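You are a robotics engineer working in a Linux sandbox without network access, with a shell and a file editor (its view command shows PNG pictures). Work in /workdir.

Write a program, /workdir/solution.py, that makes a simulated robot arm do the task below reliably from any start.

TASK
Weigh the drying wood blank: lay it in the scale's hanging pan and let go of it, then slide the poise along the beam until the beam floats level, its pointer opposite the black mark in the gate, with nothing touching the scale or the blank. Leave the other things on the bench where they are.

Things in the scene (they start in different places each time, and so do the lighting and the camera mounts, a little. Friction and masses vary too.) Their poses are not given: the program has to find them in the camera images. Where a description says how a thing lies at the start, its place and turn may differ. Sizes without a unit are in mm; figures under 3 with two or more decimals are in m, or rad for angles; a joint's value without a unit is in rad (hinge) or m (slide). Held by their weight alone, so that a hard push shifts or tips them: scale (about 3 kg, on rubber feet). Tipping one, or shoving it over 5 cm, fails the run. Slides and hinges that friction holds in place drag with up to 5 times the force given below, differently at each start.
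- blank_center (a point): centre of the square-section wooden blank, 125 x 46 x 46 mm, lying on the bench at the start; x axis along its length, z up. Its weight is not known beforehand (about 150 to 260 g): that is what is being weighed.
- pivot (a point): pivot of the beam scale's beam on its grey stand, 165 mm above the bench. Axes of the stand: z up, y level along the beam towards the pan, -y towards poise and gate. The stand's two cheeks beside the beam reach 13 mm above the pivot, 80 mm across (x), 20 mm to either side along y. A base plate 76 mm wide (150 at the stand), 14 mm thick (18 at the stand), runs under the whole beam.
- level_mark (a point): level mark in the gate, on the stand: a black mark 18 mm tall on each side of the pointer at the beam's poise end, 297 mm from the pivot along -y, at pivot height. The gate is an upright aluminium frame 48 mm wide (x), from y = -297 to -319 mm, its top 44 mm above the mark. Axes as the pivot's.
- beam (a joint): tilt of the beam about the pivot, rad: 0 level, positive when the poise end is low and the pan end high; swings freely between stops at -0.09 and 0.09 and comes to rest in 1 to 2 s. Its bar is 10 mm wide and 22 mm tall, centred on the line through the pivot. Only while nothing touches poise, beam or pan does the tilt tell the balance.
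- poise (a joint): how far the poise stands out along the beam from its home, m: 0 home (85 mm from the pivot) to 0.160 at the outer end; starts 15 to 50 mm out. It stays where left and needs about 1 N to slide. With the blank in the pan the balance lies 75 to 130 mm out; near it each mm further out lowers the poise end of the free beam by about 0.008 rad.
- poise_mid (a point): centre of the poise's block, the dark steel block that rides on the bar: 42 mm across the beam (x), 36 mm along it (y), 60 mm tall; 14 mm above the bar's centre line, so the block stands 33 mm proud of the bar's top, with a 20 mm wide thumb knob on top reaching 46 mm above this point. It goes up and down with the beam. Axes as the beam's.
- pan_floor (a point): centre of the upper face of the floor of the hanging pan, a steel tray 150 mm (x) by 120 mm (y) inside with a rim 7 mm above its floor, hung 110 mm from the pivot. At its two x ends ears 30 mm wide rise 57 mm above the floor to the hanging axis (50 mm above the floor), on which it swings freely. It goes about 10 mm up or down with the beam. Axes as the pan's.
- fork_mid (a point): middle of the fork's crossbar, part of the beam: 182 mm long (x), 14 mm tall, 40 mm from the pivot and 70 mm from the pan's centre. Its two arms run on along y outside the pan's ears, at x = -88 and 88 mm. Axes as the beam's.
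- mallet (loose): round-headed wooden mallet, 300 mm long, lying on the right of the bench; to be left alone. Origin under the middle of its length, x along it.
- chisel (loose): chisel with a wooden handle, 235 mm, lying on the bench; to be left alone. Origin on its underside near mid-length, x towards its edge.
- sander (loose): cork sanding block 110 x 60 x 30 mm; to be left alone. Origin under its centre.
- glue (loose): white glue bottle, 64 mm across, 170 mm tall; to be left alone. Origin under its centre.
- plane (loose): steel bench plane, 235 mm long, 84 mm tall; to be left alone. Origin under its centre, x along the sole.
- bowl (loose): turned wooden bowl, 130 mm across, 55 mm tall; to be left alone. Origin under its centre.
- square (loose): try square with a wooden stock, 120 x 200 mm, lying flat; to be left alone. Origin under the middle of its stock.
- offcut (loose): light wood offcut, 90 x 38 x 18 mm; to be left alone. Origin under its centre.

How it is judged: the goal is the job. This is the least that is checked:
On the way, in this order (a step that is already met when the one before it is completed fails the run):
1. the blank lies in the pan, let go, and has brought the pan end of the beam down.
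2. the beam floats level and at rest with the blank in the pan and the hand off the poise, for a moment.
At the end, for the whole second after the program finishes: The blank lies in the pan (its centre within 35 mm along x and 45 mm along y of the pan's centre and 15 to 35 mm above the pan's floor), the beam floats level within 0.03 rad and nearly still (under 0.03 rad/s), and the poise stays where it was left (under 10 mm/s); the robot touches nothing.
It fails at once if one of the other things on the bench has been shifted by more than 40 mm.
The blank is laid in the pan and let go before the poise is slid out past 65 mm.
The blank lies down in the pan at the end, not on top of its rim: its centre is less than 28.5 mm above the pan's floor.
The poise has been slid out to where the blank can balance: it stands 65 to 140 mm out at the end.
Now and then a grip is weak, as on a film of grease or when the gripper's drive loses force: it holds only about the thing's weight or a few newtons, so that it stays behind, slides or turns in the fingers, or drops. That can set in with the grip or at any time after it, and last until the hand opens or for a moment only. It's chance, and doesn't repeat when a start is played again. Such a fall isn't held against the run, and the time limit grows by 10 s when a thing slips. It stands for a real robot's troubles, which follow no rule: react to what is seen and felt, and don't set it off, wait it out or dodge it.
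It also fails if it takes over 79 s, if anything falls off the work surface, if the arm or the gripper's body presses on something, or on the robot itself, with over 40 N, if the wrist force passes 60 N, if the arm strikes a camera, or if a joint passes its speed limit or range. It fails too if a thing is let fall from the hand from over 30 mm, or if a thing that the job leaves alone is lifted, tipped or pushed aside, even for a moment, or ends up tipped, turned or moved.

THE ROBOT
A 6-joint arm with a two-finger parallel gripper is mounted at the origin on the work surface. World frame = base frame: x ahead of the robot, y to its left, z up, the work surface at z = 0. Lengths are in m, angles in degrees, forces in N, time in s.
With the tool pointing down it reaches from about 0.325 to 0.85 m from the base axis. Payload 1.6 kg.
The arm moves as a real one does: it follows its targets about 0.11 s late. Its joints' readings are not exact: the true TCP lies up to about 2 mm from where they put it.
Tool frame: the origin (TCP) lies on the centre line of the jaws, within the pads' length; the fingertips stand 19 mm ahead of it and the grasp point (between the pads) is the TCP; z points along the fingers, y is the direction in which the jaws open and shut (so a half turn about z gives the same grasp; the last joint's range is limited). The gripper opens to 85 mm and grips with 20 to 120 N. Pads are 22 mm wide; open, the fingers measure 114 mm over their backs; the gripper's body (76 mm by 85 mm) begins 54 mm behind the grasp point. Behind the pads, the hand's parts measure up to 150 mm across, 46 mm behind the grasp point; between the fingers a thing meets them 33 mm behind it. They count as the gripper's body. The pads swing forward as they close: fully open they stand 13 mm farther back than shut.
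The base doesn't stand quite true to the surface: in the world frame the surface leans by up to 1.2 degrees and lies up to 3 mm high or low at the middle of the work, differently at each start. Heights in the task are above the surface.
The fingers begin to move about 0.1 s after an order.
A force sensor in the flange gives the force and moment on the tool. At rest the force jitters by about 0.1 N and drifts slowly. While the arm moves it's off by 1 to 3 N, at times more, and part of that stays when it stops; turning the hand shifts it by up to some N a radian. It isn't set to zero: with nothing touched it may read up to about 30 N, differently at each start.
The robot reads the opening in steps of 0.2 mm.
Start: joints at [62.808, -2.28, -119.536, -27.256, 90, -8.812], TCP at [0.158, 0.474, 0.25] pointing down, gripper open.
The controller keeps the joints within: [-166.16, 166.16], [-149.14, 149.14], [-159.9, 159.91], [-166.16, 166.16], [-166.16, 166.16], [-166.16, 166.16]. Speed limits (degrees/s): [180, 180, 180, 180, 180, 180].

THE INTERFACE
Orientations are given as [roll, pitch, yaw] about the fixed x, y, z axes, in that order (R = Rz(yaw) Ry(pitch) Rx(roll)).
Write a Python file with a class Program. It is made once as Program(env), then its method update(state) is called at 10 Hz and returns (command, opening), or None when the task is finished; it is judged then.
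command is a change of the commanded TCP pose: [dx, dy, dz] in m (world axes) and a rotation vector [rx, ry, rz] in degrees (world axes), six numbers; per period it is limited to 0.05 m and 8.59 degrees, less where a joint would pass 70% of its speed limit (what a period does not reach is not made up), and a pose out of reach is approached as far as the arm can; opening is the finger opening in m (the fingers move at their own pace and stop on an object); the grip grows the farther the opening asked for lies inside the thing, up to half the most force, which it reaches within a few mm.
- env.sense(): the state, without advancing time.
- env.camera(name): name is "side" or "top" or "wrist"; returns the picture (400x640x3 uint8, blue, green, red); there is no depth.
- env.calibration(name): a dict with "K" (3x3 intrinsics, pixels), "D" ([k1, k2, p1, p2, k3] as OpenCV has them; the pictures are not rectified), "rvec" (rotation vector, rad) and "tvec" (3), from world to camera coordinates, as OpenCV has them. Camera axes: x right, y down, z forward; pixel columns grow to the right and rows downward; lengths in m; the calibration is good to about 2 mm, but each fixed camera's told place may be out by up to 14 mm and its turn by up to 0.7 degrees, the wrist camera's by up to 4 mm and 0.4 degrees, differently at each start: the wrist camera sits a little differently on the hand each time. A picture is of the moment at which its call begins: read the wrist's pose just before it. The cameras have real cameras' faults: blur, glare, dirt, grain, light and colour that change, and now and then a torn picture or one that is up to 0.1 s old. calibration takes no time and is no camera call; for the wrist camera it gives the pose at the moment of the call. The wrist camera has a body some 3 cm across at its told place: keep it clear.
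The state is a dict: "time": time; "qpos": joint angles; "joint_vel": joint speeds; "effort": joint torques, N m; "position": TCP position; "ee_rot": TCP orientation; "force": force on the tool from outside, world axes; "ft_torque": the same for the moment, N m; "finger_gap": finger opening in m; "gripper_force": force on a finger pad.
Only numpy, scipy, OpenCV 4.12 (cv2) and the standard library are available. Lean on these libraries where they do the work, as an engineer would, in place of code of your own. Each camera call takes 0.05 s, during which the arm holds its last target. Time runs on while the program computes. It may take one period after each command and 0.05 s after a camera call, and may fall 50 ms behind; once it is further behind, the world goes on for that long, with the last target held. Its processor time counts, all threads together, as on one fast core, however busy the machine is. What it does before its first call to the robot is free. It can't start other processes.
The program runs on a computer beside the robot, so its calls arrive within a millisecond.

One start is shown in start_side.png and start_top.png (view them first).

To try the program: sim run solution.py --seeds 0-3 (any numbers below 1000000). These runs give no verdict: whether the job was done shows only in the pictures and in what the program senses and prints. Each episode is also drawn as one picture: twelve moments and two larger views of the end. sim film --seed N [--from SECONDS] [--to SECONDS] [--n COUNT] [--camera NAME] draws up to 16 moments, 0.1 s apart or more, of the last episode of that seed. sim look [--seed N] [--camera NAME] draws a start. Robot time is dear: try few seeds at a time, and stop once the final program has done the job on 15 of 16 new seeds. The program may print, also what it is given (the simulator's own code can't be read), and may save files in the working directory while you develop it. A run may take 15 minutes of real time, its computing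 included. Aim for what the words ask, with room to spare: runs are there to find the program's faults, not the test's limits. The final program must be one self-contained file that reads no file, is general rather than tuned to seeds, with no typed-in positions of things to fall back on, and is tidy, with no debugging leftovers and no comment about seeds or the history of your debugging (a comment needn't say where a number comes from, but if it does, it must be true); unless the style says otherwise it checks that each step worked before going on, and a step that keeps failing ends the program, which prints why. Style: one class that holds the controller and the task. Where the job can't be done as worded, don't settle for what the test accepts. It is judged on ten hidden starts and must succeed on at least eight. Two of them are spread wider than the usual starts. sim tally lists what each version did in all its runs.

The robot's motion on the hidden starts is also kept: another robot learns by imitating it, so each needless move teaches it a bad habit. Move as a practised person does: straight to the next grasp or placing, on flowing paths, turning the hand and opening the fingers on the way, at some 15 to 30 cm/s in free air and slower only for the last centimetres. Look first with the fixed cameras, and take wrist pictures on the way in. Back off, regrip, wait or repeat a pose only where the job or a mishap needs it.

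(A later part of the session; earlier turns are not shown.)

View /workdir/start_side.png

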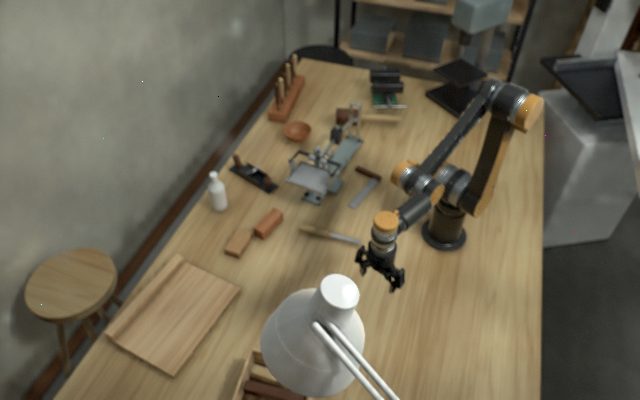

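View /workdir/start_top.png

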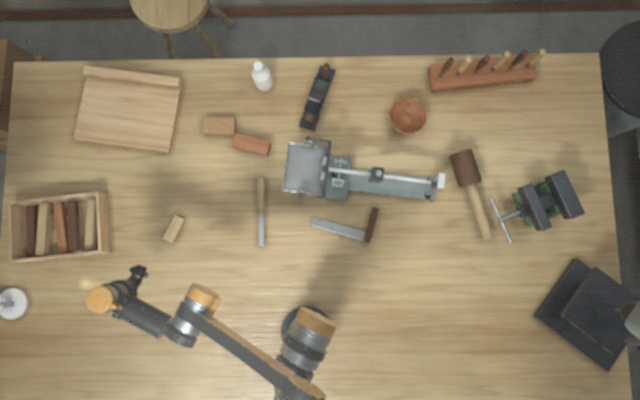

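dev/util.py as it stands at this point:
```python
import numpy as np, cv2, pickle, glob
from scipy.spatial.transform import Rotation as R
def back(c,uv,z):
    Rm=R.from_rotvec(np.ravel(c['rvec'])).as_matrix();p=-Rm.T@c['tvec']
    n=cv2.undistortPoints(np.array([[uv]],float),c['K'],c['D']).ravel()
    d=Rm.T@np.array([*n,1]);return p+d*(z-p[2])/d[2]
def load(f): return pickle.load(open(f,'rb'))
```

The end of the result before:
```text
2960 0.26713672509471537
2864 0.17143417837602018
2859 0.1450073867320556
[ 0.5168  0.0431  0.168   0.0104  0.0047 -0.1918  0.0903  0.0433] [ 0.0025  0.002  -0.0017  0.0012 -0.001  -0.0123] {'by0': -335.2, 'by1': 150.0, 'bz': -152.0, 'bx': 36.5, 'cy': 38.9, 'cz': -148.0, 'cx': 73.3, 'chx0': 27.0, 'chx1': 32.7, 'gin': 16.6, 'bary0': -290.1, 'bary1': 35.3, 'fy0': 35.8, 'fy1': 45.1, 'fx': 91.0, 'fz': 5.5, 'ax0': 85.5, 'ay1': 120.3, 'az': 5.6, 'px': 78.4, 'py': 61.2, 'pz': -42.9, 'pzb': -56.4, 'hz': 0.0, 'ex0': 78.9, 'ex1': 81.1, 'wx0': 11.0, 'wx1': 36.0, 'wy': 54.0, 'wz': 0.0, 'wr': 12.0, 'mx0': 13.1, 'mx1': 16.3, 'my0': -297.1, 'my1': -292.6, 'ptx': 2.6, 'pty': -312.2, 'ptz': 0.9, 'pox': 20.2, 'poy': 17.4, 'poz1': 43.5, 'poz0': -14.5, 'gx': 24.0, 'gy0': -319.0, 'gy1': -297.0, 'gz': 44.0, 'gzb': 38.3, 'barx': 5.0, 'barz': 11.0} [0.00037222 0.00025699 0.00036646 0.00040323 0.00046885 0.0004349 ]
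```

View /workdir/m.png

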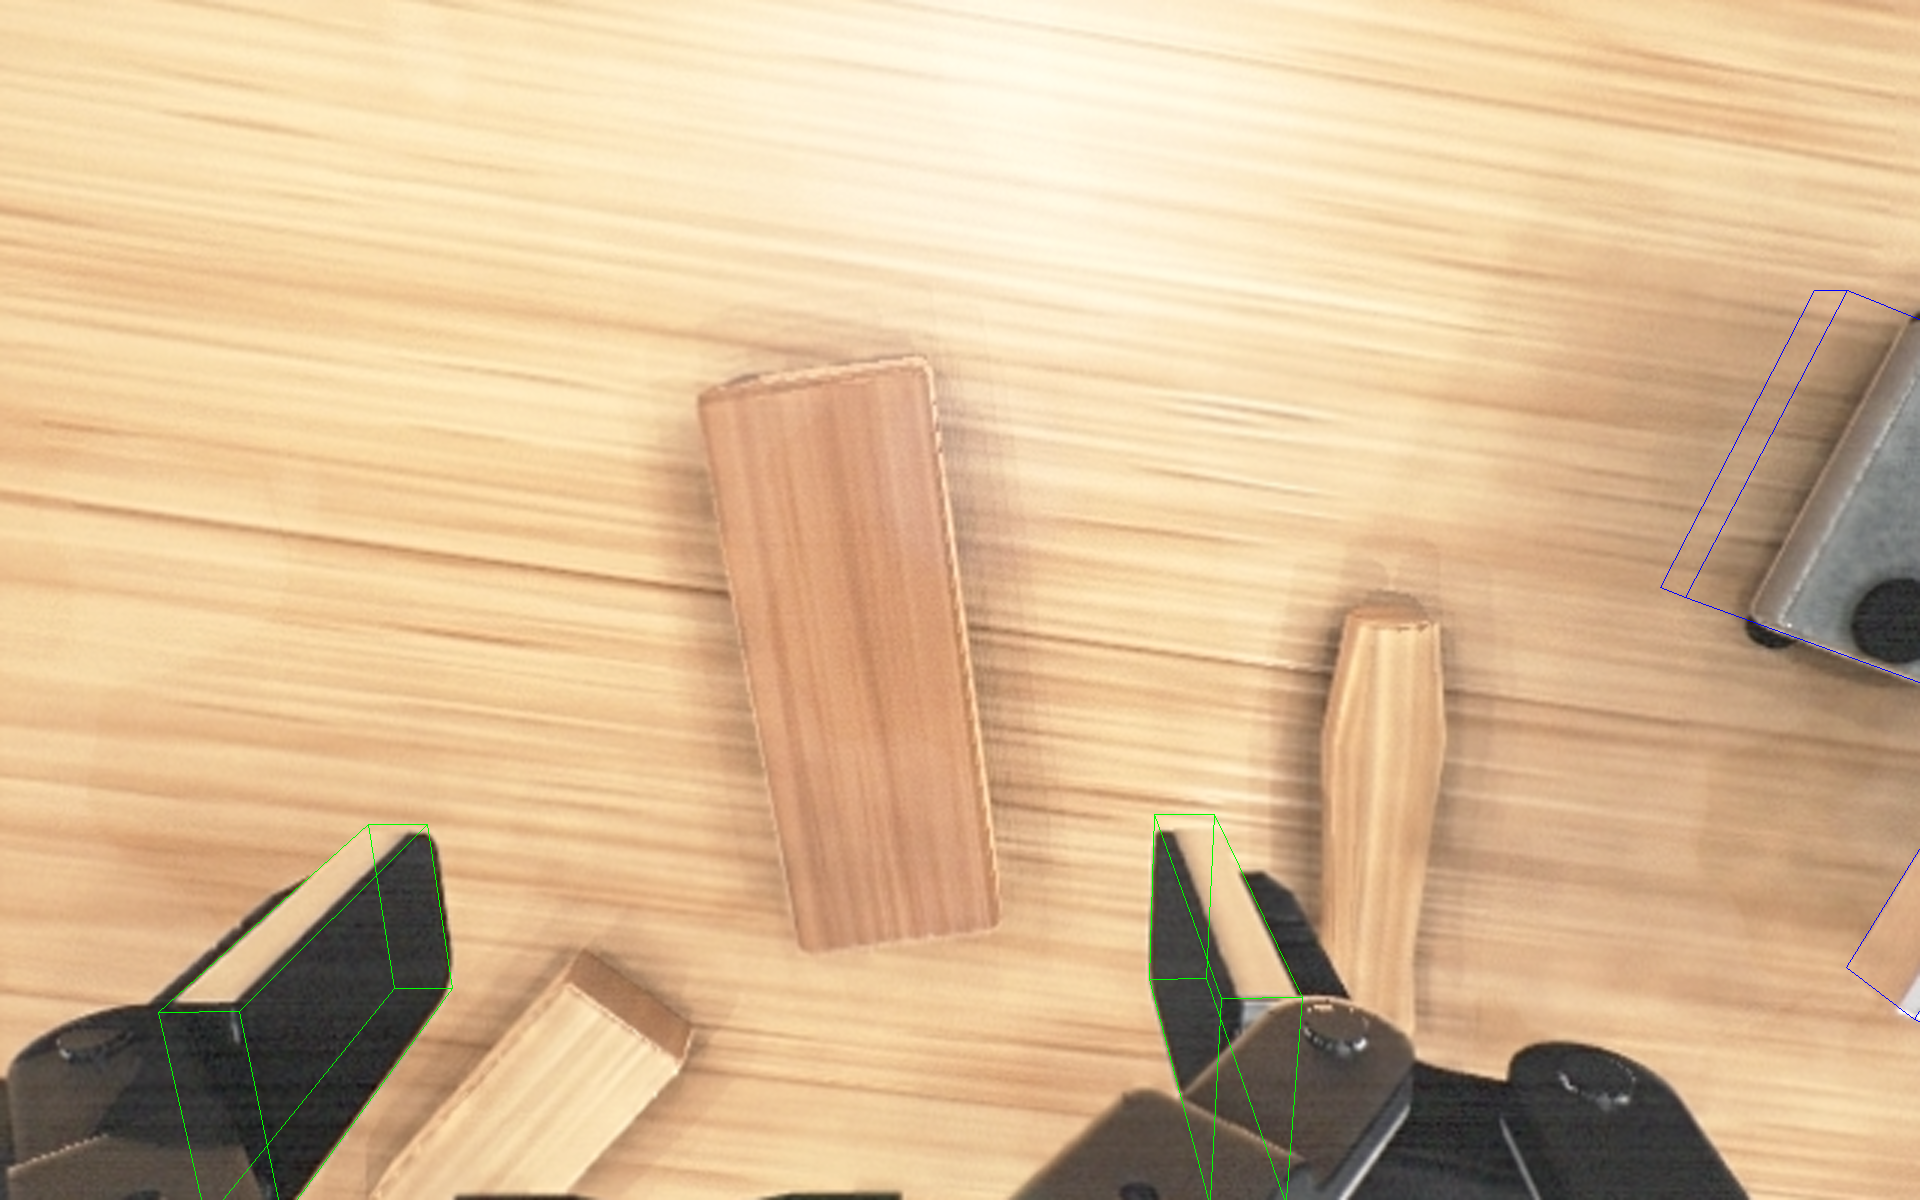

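```bash
cd /workdir; python3 -c "
import sys;sys.path.insert(0,'dev')
from util import *
ds=[load(f) for f in sorted(glob.glob('data/g0*'))]
ims=[]
for i in [0,3,5,6,8,11,12,17,20,22]:
  d=ds[i];row=[]
  for n,sl in (('top',np.s_[70:270,130:400]),('side',np.s_[130:330,170:370])):
    L=cv2.GaussianBlur(np.log(np.mean(d[n],0).astype('f4')+10),(0,0),1)[sl]
    red=L[...,2]-L[...,1];bl=L[...,0]-L[...,2];hue=red+.4*bl
    for f,k in ((red,700),(hue,1000),(bl,300),(L[...,1],150)): row.append(np.clip(128+k*(f-np.median(f)),0,255).astype('u1'))
  ims.append(np.hstack(row))
cv2.imwrite('m.png',np.vstack(ims))
"
```

View /workdir/m.png

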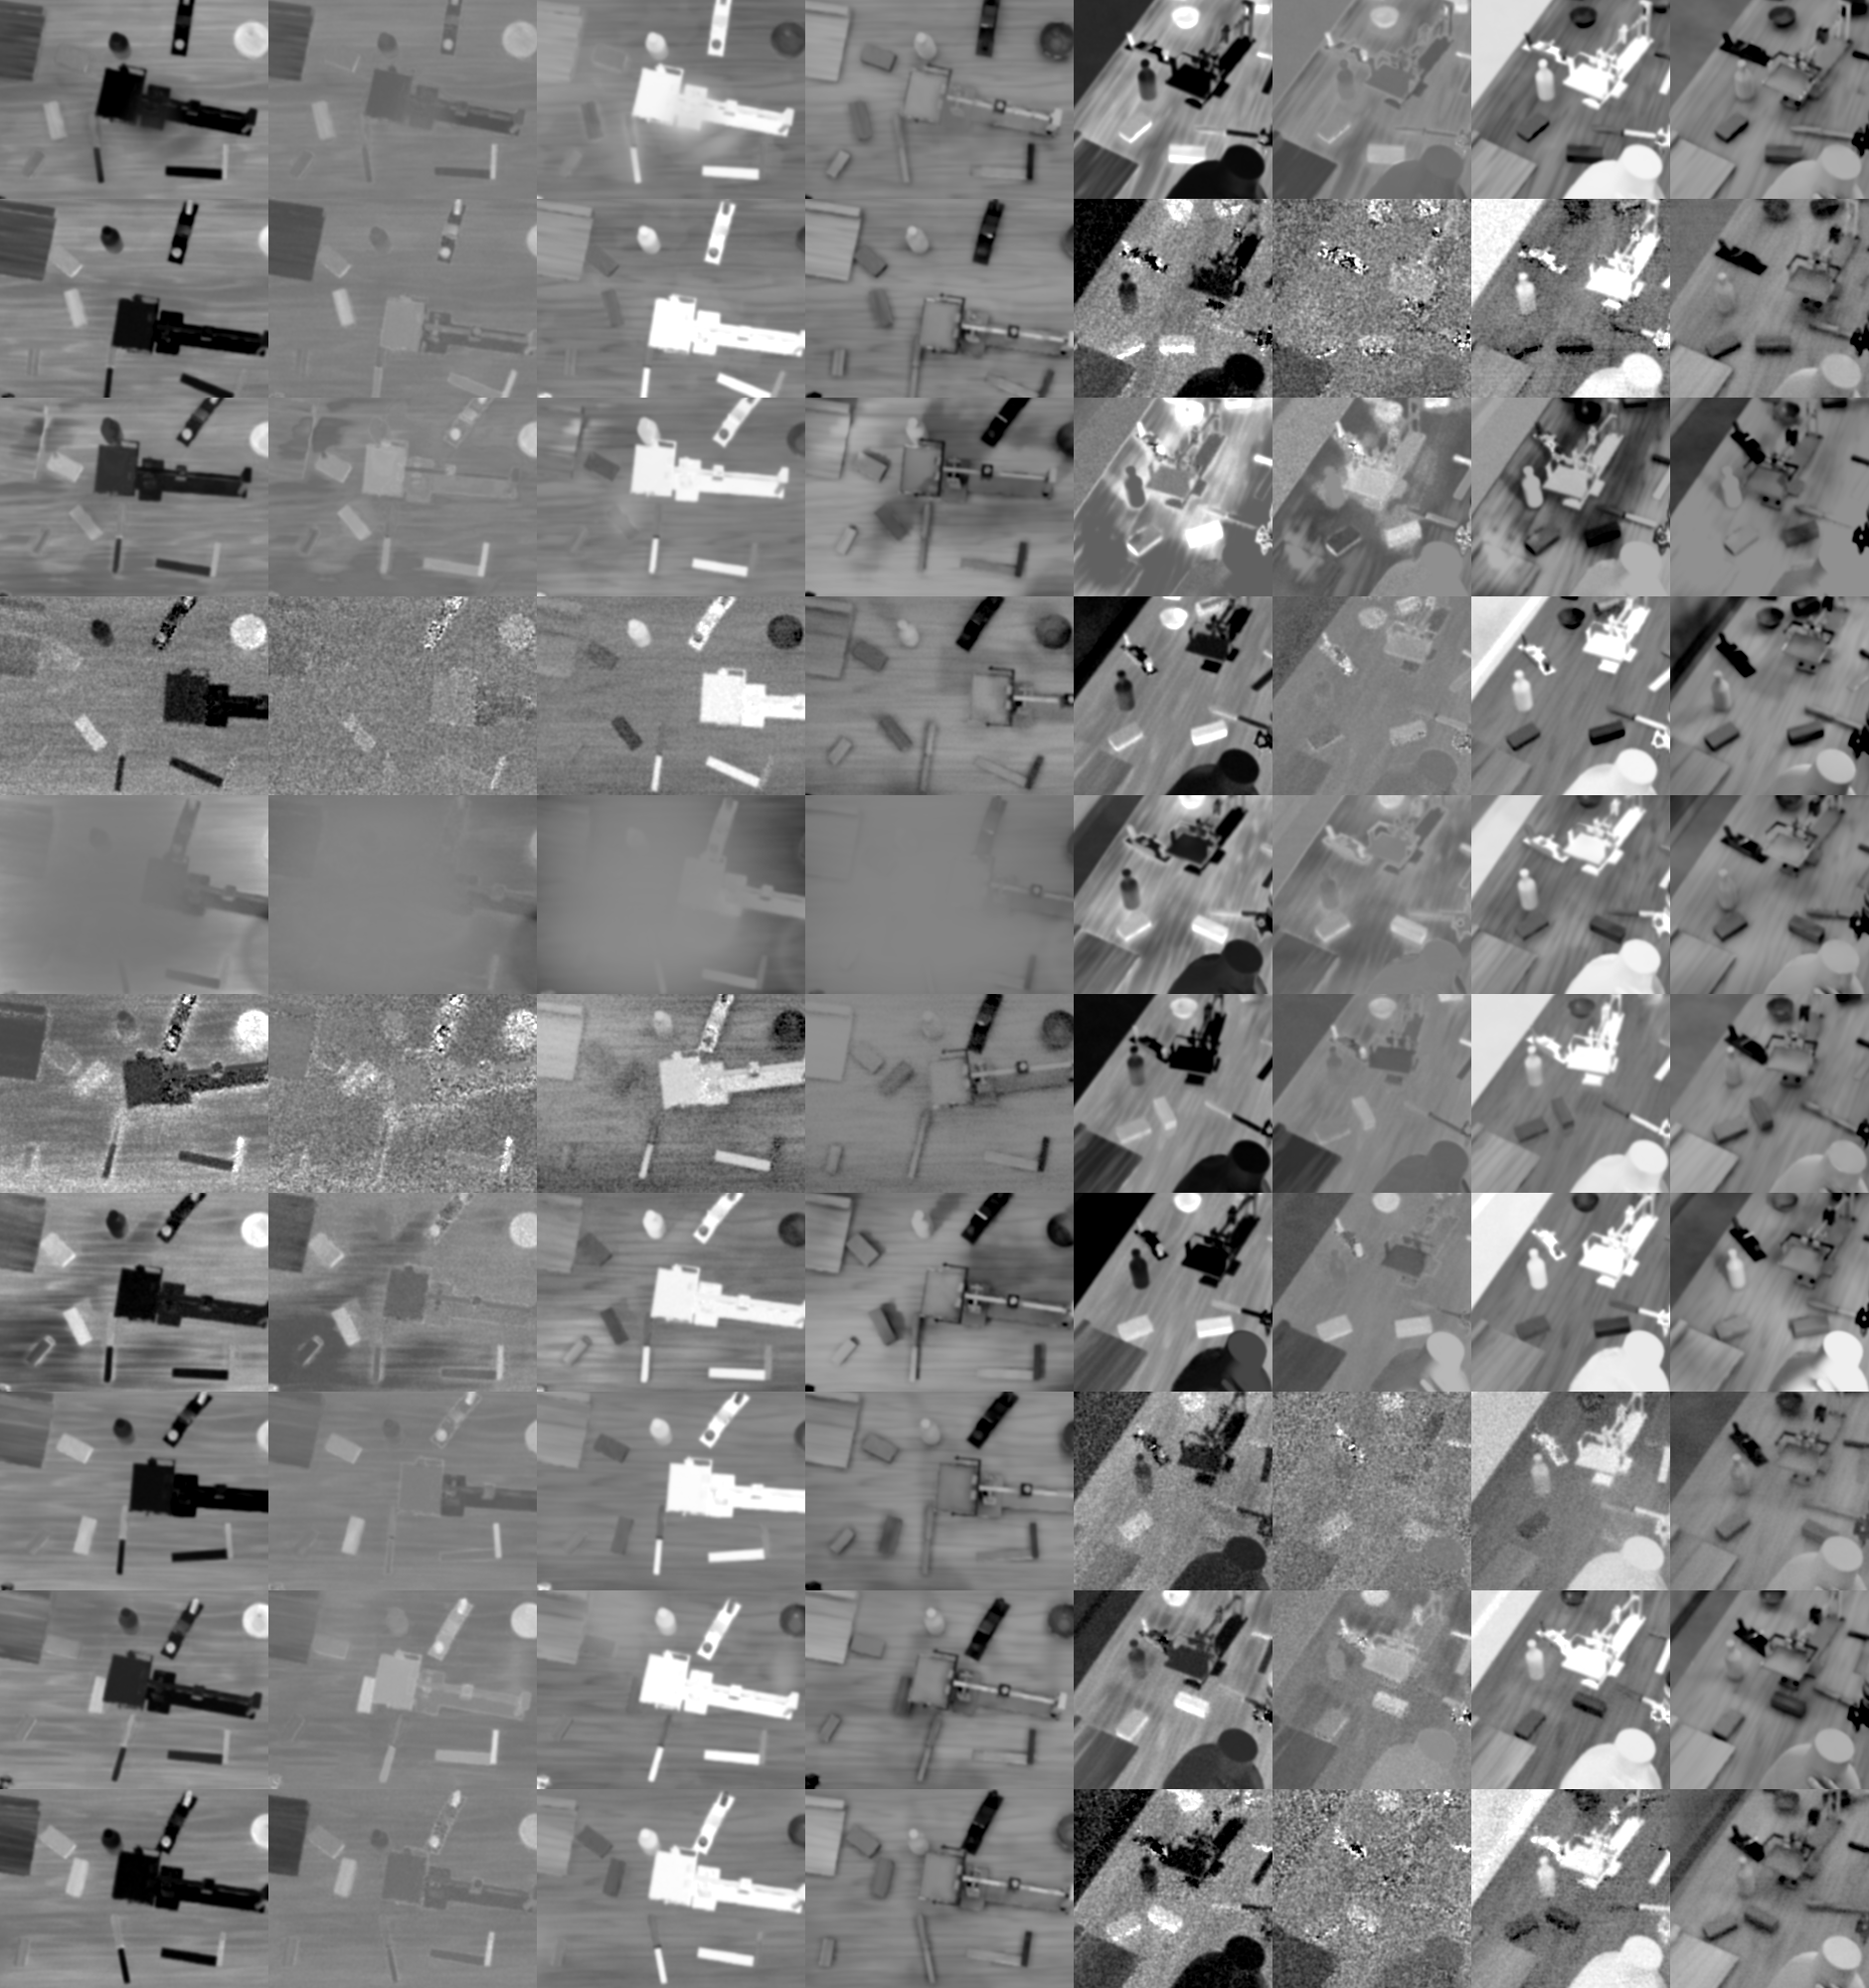

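```bash
cd /workdir; cat > dev/vision.py <<'E'
"""Weigh a wood blank on a beam scale.

The fixed cameras find the scale and the blank roughly. From then on, box models of both are
fitted to the edges in wrist pictures. The blank is laid in the pan; then the open fingers
straddle the poise and nudge it along the beam until the free beam rests level.
"""
from collections import namedtuple
from types import SimpleNamespace

import cv2
import numpy as np
from scipy import ndimage
from scipy.spatial.transform import Rotation

cv2.setNumThreads(1)

# ---------------------------------------------------------------- the things, as boxes

PIVOT_HEIGHT = 0.165
BEAM_STOP = 0.09
POISE_HOME = 0.085
PAN_ARM = 0.110
PAN_DROP = 0.050
BLANK_SIDE = 0.046

# A thing's state is x, y, z, roll, pitch, yaw (m, rad); the scale's goes on with its joints.
YAW, TILT, POISE, SWING = 5, 6, 7, 8
STAND, BEAM, RIDER, PAN = range(4)

# How a part's outline shows: weights on the steps in lightness, blueness and redness from
# outside to inside, first for the steps as they are, then for their sizes whatever the sign.
DARK = (-1.0, 0.3, 0, 0, 0, 0)
GREY = (0, 1.0, 0, 0.4, 0, 0)
SHINY = (0, 0.4, 0, 0.8, 0.4, 0)
REDDISH = (-0.25, 0, 3.0, 0.25, 0, 0)
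PLAIN = (0, 0, 0, 0, 0, 0)

Boxes = namedtuple("Boxes", "body low high bevel look")
CORNERS = np.array([[c >> axis & 1 for axis in range(3)] for c in range(8)], bool)
EDGES = np.array([(c, c | 1 << axis) for c in range(8) for axis in range(3) if not c >> axis & 1])


def boxes(*rows):
    """Boxes from rows of (body, x range, y range, z range, bevel, look), in mm."""
    spans = np.array([row[1:4] for row in rows], float) / 1000
    return Boxes(np.array([row[0] for row in rows]), spans.min(2), spans.max(2),
                 np.array([row[4] for row in rows]) / 1000, np.array([row[5] for row in rows]))


def both_sides(body, x, *rest):
    return (body, x, *rest), (body, (-x[0], -x[1]), *rest)


SCALE = boxes(
    (STAND, (-38, 38), (-336, 136), (-163, -151), 3, GREY),  # base plate
    (STAND, (-75, 75), (-40, 40), (-163, -147), 3, GREY),  # its wide part
    *both_sides(STAND, (26, 33), (-20, 20), (-147, 13), 2, PLAIN),  # cheeks
    *both_sides(STAND, (16.5, 24), (-319, -297), (-151, 38), 0, SHINY),  # gate posts
    (STAND, (-24, 24), (-319, -297), (38, 44), 0, SHINY),  # gate top
    *both_sides(STAND, (13, 16.4), (-297, -292.6), (-9, 9), 0, DARK),  # level marks
    (BEAM, (-5, 5), (-290, 35), (-11, 11), 0, SHINY),  # bar
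    (BEAM, (-2.5, 2.5), (-312, -290), (-1.5, 1.5), 0, DARK),  # pointer
    (BEAM, (-91, 91), (35.5, 45.2), (-6.5, 6.5), 1, DARK),  # crossbar
    *both_sides(BEAM, (85.3, 91), (45, 120), (-6, 6), 1, DARK),  # fork arms
    *both_sides(BEAM, (11, 36), (42, 65), (-11, 11), 0, PLAIN),  # counterweights
    (RIDER, (-21, 21), (-18, 18), (-16, 44), 2.5, DARK),  # poise
    (RIDER, (-9, 9), (-9, 9), (44, 60), 0, PLAIN),  # its knob
    (PAN, (-78.6, 78.6), (-63.5, 63.5), (-54, -43), 0, SHINY),  # tray
    *both_sides(PAN, (78.8, 81.2), (-15, 15), (-43, 7), 0, SHINY))  # ears
BLANK = boxes((0, (-62.5, 62.5), (-23, 23), (-23, 23), 2, REDDISH))
SANDER = boxes((0, (-55, 55), (-30, 30), (-23, 7), 2, REDDISH))


def turn(axis, angle):
    """Rotation matrix about the x (0), y (1) or z (2) axis."""
    return cv2.Rodrigues(np.eye(3)[axis] * angle)[0]


def frames(state):
    """Rotations and origins of a thing's bodies."""
    heading, origin = turn(2, state[YAW]), state[:3]
    base = heading @ turn(1, state[4]) @ turn(0, state[3])
    if len(state) == 6:
        return base[None], origin[None]
    beam = base @ turn(0, state[TILT])
    return (np.array([base, beam, beam, heading @ turn(0, state[SWING])]),
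            origin + np.outer([0, 0, -POISE_HOME - state[POISE], PAN_ARM], beam[:, 1]))


def fingertip(gap):
    """How far the fingertips stand ahead of the TCP at this opening."""
    return np.sqrt(0.0575 ** 2 - (gap / 2 - 0.0057) ** 2) - 0.0382


def hand_boxes(gap):
    """Generous boxes round the fingers, in the tool frame, for what they hide."""
    tip, half = 1000 * fingertip(gap), 500 * gap
    rows = [(0, (-40, 40), (-45, 45), (-75, -62), 0, PLAIN)]
    for side in (1, -1):
        rows += [(0, (-13, 13), (side * (half - 2), side * (half + 13)), (tip - 40, tip + 3), 0, PLAIN),
                 (0, (-20, 18), (side * (half - 12), side * (half + 35)), (-75, tip - 38), 0, PLAIN)]
    return boxes(*rows)


# ---------------------------------------------------------------- seeing

LOG_LEVELS = np.log(np.arange(256, dtype=np.float32) + 12)
# From the logarithms of blue, green and red to lightness, blueness and redness.
CHANNELS = np.array([[0.3, 0.4, 0.3], [1, 0, -1], [0, -1, 1]], np.float32)

View = namedtuple("View", "colour matrix rotation origin")


def make_view(picture, calibration):
    """A picture without distortion, as lightness, blueness and redness, and where it was taken."""
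    if np.any(calibration["D"]):
        picture = cv2.undistort(picture, calibration["K"], calibration["D"])
    rotation = cv2.Rodrigues(np.asarray(calibration["rvec"], float))[0]
    return View(cv2.transform(cv2.LUT(picture, LOG_LEVELS), CHANNELS), calibration["K"],
                rotation, -rotation.T @ np.ravel(calibration["tvec"]))


def project(view, points):
    """Pixels and depths of world points."""
    rays = (points - view.origin) @ (view.matrix @ view.rotation).T
    depth = np.maximum(rays[..., 2], 0.01)
    return rays[..., :2] / depth[..., None], depth


def hidden(eye, points, parts, state):
    """Which of the parts (columns) stand between the eye and each point (rows)."""
    rotations, origins = (array[parts.body] for array in frames(state))
    start = np.einsum("pji,pj->pi", rotations, eye - origins)
    rays = ((points - eye) @ rotations).transpose(1, 0, 2) + 1e-12
    near, far = (parts.low - start) / rays, (parts.high - start) / rays
    enter, leave = np.minimum(near, far).max(2), np.maximum(near, far).min(2)
    return (enter < np.minimum(leave, 0.99)) & (leave > 0)


def outline(view, parts, state, screens, piece=18):
    """The visible outlines of the parts, cut into pieces of about so many pixels."""
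    rotations, origins = (array[parts.body] for array in frames(state))
    bevel = parts.bevel[:, None]
    low, high = parts.low + bevel, parts.high - bevel
    corners = np.where(CORNERS, high[:, None], low[:, None])
    eye = np.einsum("pji,pj->pi", rotations, view.origin - origins)[:, None]
    facing = np.where(CORNERS, eye > high[:, None], eye < low[:, None])
    across = CORNERS[EDGES[:, 0]] == CORNERS[EDGES[:, 1]]
    part, edge = np.nonzero(((facing[:, EDGES[:, 0]] & across).sum(2) == 1) & parts.look.any(1)[:, None])
    ends = corners[part[:, None], EDGES[edge]]

    def to_world(local, part):
        return np.einsum("nij,nj->ni", rotations[part], local) + origins[part]

    first, last = (project(view, to_world(ends[:, i], part))[0] for i in (0, 1))
    length = np.linalg.norm(last - first, axis=1) + 1e-9
    along = (last - first) / length[:, None]
    normal = along[:, ::-1] * [1, -1]
    middle = project(view, to_world((low + high)[part] / 2, part))[0]
    normal *= np.sign(((first - middle) * normal).sum(1))[:, None]
    count = np.where(length > 7, np.clip(np.round(length / piece), 1, 40), 0).astype(int)
    line = np.repeat(np.arange(len(count)), count)
    share = (np.arange(len(line)) - (np.cumsum(count) - count)[line] + 0.5) / count[line]
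    local = ends[line, 0] + share[:, None] * (ends[line, 1] - ends[line, 0])
    part = part[line]
    points = to_world(local, part)
    pixel, depth = project(view, points)
    keep = (np.abs(pixel - [320, 200]) < [312, 192]).all(1)
    blocked = hidden(view.origin, points, parts, state)
    blocked[np.arange(len(part)), part] = False
    keep &= ~blocked.any(1)
    for screen in screens:
        keep &= ~hidden(view.origin, points, *screen).any(1)
    pixel += normal[line] * (parts.bevel[part] * view.matrix[0, 0] / depth)[:, None]
    return SimpleNamespace(part=part[keep], local=local[keep], pixel=pixel[keep], normal=normal[line][keep],
                           length=np.minimum(length[line] / count[line], 2 * piece)[keep])


def edge_profiles(view, pieces, looks, offsets, width):
    """How much each piece looks like its outline at each offset along its normal, 0 to 1."""
    spacing = offsets[1] - offsets[0]
    pad = max(1, int(round(width / spacing)))
    steps = offsets[0] + spacing * np.arange(-pad, len(offsets) + pad)
    along = pieces.normal[:, ::-1] * [1, -1] * pieces.length[:, None]
    strips = pieces.pixel[:, None] + np.linspace(-0.4, 0.4, 8)[:, None] * along[:, None]
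    grid = (strips[:, :, None].astype(np.float32)
            + (steps[:, None] * pieces.normal[:, None, None]).astype(np.float32))
    colour = cv2.remap(view.colour, grid.reshape(-1, len(steps), 2), None, cv2.INTER_LINEAR,
                       borderMode=cv2.BORDER_REPLICATE).reshape(-1, 8, len(steps), 3).mean(1)
    colour = ndimage.gaussian_filter1d(colour, 0.6 * pad, axis=1)
    step = colour[:, :-2 * pad] - colour[:, 2 * pad:]
    strength = np.maximum(np.einsum("nsc,nc->ns", np.dstack([step, np.abs(step)]), looks[pieces.part]), 0)
    return strength, strength ** 2 / (strength ** 2 + max(0.5 * np.median(strength.max(1)), 0.04) ** 2)


def fit_outline(view, parts, prior, covariance, screens=()):
    """Fit a thing's state to the edges in a view, from a Gaussian prior.

    A sampled search finds the best match within the prior; reweighted least squares sharpens it.
    Gives the state, its covariance, and the pieces of outline with which of them found an edge;
    or None if too little of the thing is in view.
    """
    random = np.random.default_rng(0)
    state, spread, precision = prior.copy(), covariance, np.linalg.inv(covariance)
    for stage in range(4):
        pieces = outline(view, parts, state, screens)
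        if len(pieces.part) < 8:
            return None
        body, rows = parts.body[pieces.part], np.arange(len(pieces.part))
        shifted = []
        for nudged in state + np.vstack([np.zeros(len(state)), 1e-5 * np.eye(len(state))]):
            rotations, origins = frames(nudged)
            points = np.einsum("nij,nj->ni", rotations[body], pieces.local) + origins[body]
            shifted.append((project(view, points)[0] * pieces.normal).sum(1))
        jacobian = (np.array(shifted[1:]) - shifted[0]).T / 1e-5
        reach = np.clip(3 * np.sqrt(((jacobian @ spread) * jacobian).sum(1).max()), 5, 90)
        offsets = np.linspace(-reach, reach, 61 if reach > 10 else 31)
        spacing = offsets[1] - offsets[0]
        strength, match = edge_profiles(view, pieces, parts.look, offsets, max(1.0, spacing))
        change = np.zeros(len(state))
        if stage < 2:
            for blur in (2.5, 1.7, 1.2, 0.8):
                smooth = ndimage.gaussian_filter1d(match, blur, axis=1)
                smooth[:, [0, -1]] = smooth.mean(1, keepdims=True)
                trials = change + random.standard_normal((600, len(state))) @ np.linalg.cholesky(spread).T
                trials[0] = change
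                bins = np.clip((trials @ jacobian.T + reach) / spacing + 0.5, 0, len(offsets) - 1)
                away = state + trials - prior
                score = smooth[rows, bins.astype(int)].sum(1) - 0.15 * ((away @ precision) * away).sum(1)
                best = trials[np.argsort(-score)[:20]]
                change, spread = best[:5].mean(0), np.cov(best.T) + 0.1 * spread
            spread = 4 * spread + 0.01 * covariance
        else:
            spread = 1e-3 * spread
        peak = (strength >= ndimage.maximum_filter1d(strength, 3, axis=1)) & (match > 0.25)
        peak[:, [0, -1]] = False
        before, after = np.roll(strength, 1, 1), np.roll(strength, -1, 1)
        place = offsets + peak * spacing * 0.5 * (after - before) / (np.abs(2 * strength - before - after) + 1e-9)
        for softness in np.array([2.5, 2, 1.5, 1.2, 1]) * max(1.0, spacing):
            miss = place - (jacobian @ change)[:, None]
            merit = peak * match / (1 + (miss / softness) ** 2) ** 2
            choice = merit.argmax(1)
            weight = merit[rows, choice] / (1.5 * softness) ** 2
            information = precision + jacobian.T @ (weight[:, None] * jacobian)
            change = np.linalg.solve(information, jacobian.T @ (weight * place[rows, choice])
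                                     + precision @ (prior - state))
        state = state + change
    pieces.found = (np.abs(miss[rows, choice]) < 1.8) & peak[rows, choice]
    return SimpleNamespace(state=state, covariance=np.linalg.inv(information), pieces=pieces)


CELL = 0.005
GRID_X, GRID_Y = np.meshgrid(np.arange(0.1, 0.95, CELL), np.arange(-0.66, 0.72, CELL), indexing="ij")


def match_silhouette(view, parts, states, channel):
    """Score a thing's silhouette at each cell of the bench, for each of the given turns.

    The thing must stand out from the bench in the given colour channel. Gives the correlation
    times the root of the contrast, as an array (turn, x, y).
    """
    level = min(states[0][2], 0.08)
    pixel = project(view, np.dstack([GRID_X, GRID_Y, np.full(GRID_X.shape, level)]))[0].astype(np.float32)
    seen = (np.abs(pixel - [320, 200]) < [318, 198]).all(2)
    if not seen.any():
        return np.zeros((len(states), *GRID_X.shape), np.float32)
    feature = cv2.remap(cv2.GaussianBlur(view.colour[..., channel], (0, 0), 0.8), pixel, None, cv2.INTER_LINEAR)
    feature = cv2.GaussianBlur(feature, (0, 0), 0.8) - np.median(feature[seen])
    feature = np.clip(feature * seen, *((-0.03, 0.3) if channel == 2 else (-0.15, 0.6)))
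    radius = int(np.abs([parts.low, parts.high]).max() * 1.25 / CELL) + 10
    scores = []
    for state in states:
        rotations, origins = (array[parts.body] for array in frames(state))
        corners = np.where(CORNERS, parts.high[:, None], parts.low[:, None]) @ rotations.transpose(0, 2, 1)
        rays = corners + origins[:, None] - view.origin
        shadows = view.origin + rays * (level - view.origin[2]) / rays[..., 2:]
        inside = np.zeros((2 * radius + 1,) * 2, np.uint8)
        for shadow in ((shadows - state[:3])[..., 1::-1] / CELL + radius):
            shadow += 0.45 * np.sign(shadow.mean(0) - shadow)
            cv2.fillConvexPoly(inside, cv2.convexHull((16 * shadow).astype(np.int32)), 1, shift=4)
        around = cv2.dilate(inside, np.ones((7, 7), np.uint8)) - inside
        inside, around = (mask.astype(np.float32) / mask.sum() for mask in (inside, around))
        contrast = np.maximum(cv2.filter2D(feature, -1, inside - around) / 2, 0)
        mean = cv2.filter2D(feature, -1, (inside + around) / 2)
        variance = cv2.filter2D(feature ** 2, -1, (inside + around) / 2) - mean ** 2
        scores.append((contrast ** 2 / (np.maximum(variance, 0) + 0.006 ** 2)) ** 1.5 * np.sqrt(contrast) * seen)
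    return np.array(scores)


def best_match(scores, states, allowed):
    """The place and turn that the views' scores agree on best, allowing for their mounts' errors."""
    tolerant = [ndimage.maximum_filter(score, (3, 7, 7), mode="wrap") for score in scores]
    total = (sum(tolerant) + 0.2 * sum(scores)) * allowed
    index = np.array(np.unravel_index(total.argmax(), total.shape))
    spans = [np.arange(i - r, i + r + 1) for i, r in zip(index, (1, 4, 4))]
    window = np.ix_(*(span % size for span, size in zip(spans, total.shape)))
    peaks, weights = [], []
    for score in scores:
        near = score[window]
        peaks.append([span[i] for span, i in zip(spans, np.unravel_index(near.argmax(), near.shape))])
        weights.append(near.max() ** 2 + 1e-12)
    place = np.average(peaks, 0, weights)
    state = states[index[0]].copy()
    state[YAW] += (place[0] - index[0]) * (states[1][YAW] - states[0][YAW])
    state[:2] = np.array([GRID_X[0, 0], GRID_Y[0, 0]]) + CELL * place[1:]
    return state, total.max()
E
cat > dev/t_det.py <<'E'
import sys;sys.path.insert(0,'dev')
from util import *
from vision import *
import time
def drawparts(im,view,parts,state,col,f=1):
    rot,org=(a[parts.body] for a in frames(state))
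    c=np.where(CORNERS,parts.high[:,None],parts.low[:,None])@rot.transpose(0,2,1)+org[:,None]
    for u in project(view,c)[0]: cv2.polylines(im,[cv2.convexHull(((u+.5)*f).astype('i4'))],1,col,1)
if __name__=='__main__':
  ims=[]
  for i,f in enumerate(sorted(glob.glob('data/g0*'))):
    d=load(f);t=time.time()
    pics=[np.median(d[n],0).astype('u1') for n in('top','side')]
    V=[make_view(p,d[n+'_cal']) for p,n in zip(pics,('top','side'))]
    S=[np.array([.55,0,.165,0,0,a,.09,.035,0]) for a in np.radians(np.arange(-48,49,4))]
    rad=np.hypot(GRID_X,GRID_Y)
    sc=[match_silhouette(v,SCALE,S,1) for v in V];s,q=best_match(sc,S,(rad>.3)&(rad<.85));t1=time.time()-t
    B=[np.array([.5,.3,.023,0,0,a]) for a in np.radians(np.arange(0,180,10))]
    al=(rad>.3)&(rad<.8)
    sc=[match_silhouette(v,BLANK,B,2) for v in V];b,qb=best_match(sc,B,al)
    b2,qb2=best_match(sc,B,al&(np.hypot(GRID_X-b[0],GRID_Y-b[1])>.06))
    rel=turn(2,s[5]).T@(b[:3]-s[:3])
    print(i,s[[0,1]].round(3),np.degrees(s[5]).round(),round(q,2),'|',b[:2].round(3),np.degrees(b[5]).round(),round(qb,3),b2[:2].round(2),round(qb2,3),rel[:2].round(3),round(t1,2),round(time.time()-t,2))
    for p,v in zip(pics,V):
        drawparts(p,v,SCALE,s,(255,0,0));drawparts(p,v,BLANK,b,(0,255,0));drawparts(p,v,BLANK,b2,(0,0,255))
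    ims.append(np.hstack([pics[0][50:290,120:480],pics[1][90:330,140:420]]))
  ims.append(ims[0]*0)
  cv2.imwrite('m.png',np.vstack([np.hstack(ims[i*3:i*3+3]) for i in range(9)]))
E
OMP_NUM_THREADS=1 OPENBLAS_NUM_THREADS=1 python3 dev/t_det.py
```

View /workdir/m.png

```text
0 [0.52  0.049] -12.0 0.45 | [0.468 0.393] 17.0 0.229 [ 0.74 -0.29] 0.091 [-0.122  0.326] 0.67 1.07
1 [0.532 0.022] 12.0 0.54 | [0.443 0.233] 160.0 0.358 [0.66 0.36] 0.169 [-0.042  0.225] 0.71 1.14
2 [ 0.472 -0.072] 3.0 0.48 | [0.593 0.205] 50.0 0.274 [0.68 0.36] 0.148 [0.136 0.27 ] 0.67 1.09
3 [0.427 0.022] -8.0 0.48 | [0.502 0.352] 20.0 0.234 [0.66 0.4 ] 0.081 [0.029 0.337] 0.72 1.16
4 [ 0.456 -0.145] -8.0 0.46 | [0.528 0.279] 30.0 0.331 [0.68 0.41] 0.107 [0.012 0.429] 0.74 1.19
5 [0.6   0.066] -7.0 0.37 | [0.455 0.295] 40.0 0.226 [ 0.71 -0.34] 0.109 [-0.173  0.208] 0.72 1.15
6 [ 0.522 -0.173] -4.0 0.49 | [0.417 0.265] 40.0 0.334 [ 0.76 -0.29] 0.125 [-0.134  0.43 ] 0.69 1.14
7 [ 0.606 -0.099] -8.0 0.42 | [0.68  0.394] 61.0 0.126 [ 0.52 -0.52] 0.117 [0.004 0.498] 0.68 1.12
8 [ 0.569 -0.07 ] -12.0 0.17 | [0.43 0.31] 170.0 0.153 [ 0.73 -0.38] 0.06 [-0.216  0.342] 0.69 1.09
9 [ 0.58 -0.08] -8.0 0.41 | [0.439 0.371] 50.0 0.218 [ 0.73 -0.31] 0.093 [-0.203  0.427] 0.67 1.1
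10 [ 0.468 -0.015] 8.0 0.5 | [0.462 0.32 ] 90.0 0.213 [ 0.72 -0.37] 0.106 [0.041 0.332] 0.66 1.09
11 [ 0.594 -0.007] 5.0 0.36 | [0.615 0.288] 130.0 0.122 [0.6  0.32] 0.085 [0.049 0.292] 0.65 1.06
12 [0.508 0.002] -8.0 0.56 | [0.428 0.317] 30.0 0.369 [0.69 0.41] 0.172 [-0.123  0.301] 0.63 1.03
13 [0.475 0.03 ] -4.0 0.48 | [0.5   0.363] 73.0 0.206 [0.67 0.4 ] 0.093 [0.002 0.334] 0.67 1.07
14 [0.438 0.068] -4.0 0.49 | [0.42  0.465] 20.0 0.203 [ 0.57 -0.56] 0.129 [-0.045  0.394] 0.63 1.03
15 [ 0.573 -0.034] -12.0 0.46 | [0.502 0.435] 120.0 0.349 [0.67 0.35] 0.213 [-0.167  0.444] 0.61 1.01
16 [ 0.47  -0.142] 8.0 0.47 | [0.533 0.259] 90.0 0.273 [0.69 0.4 ] 0.107 [0.118 0.389] 0.62 1.05
17 [ 0.509 -0.022] -4.0 0.5 | [0.67  0.362] 60.0 0.183 [0.36 0.32] 0.135 [0.134 0.394] 0.65 1.06
18 [ 0.538 -0.1  ] -8.0 0.44 | [0.631 0.356] 80.0 0.255 [ 0.75 -0.32] 0.101 [0.029 0.464] 0.63 1.03
19 [ 0.454 -0.072] -8.0 0.43 | [0.495 0.417] 20.0 0.276 [0.7 0.4] 0.194 [-0.027  0.49 ] 0.65 1.06
20 [0.515 0.032] -8.0 0.53 | [0.492 0.254] 172.0 0.269 [ 0.52 -0.57] 0.088 [-0.054  0.217] 0.64 1.04
21 [ 0.558 -0.005] 4.0 0.57 | [0.565 0.375] 90.0 0.339 [0.68 0.36] 0.159 [0.033 0.379] 0.62 1.02
22 [0.562 0.004] -8.0 0.37 | [0.598 0.318] 170.0 0.226 [ 0.72 -0.35] 0.071 [-0.009  0.316] 0.66 1.07
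23 [ 0.502 -0.013] 0.0 0.51 | [0.643 0.345] 70.0 0.154 [0.38 0.44] 0.141 [0.141 0.358] 0.63 1.04
24 [ 0.454 -0.106] 0.0 0.38 | [0.57  0.224] 40.0 0.225 [0.65 0.37] 0.094 [0.116 0.33 ] 0.66 1.08
25 [ 0.445 -0.148] -4.0 0.5 | [0.567 0.344] 80.0 0.197 [0.7  0.36] 0.153 [0.087 0.5  ] 0.62 1.01
```

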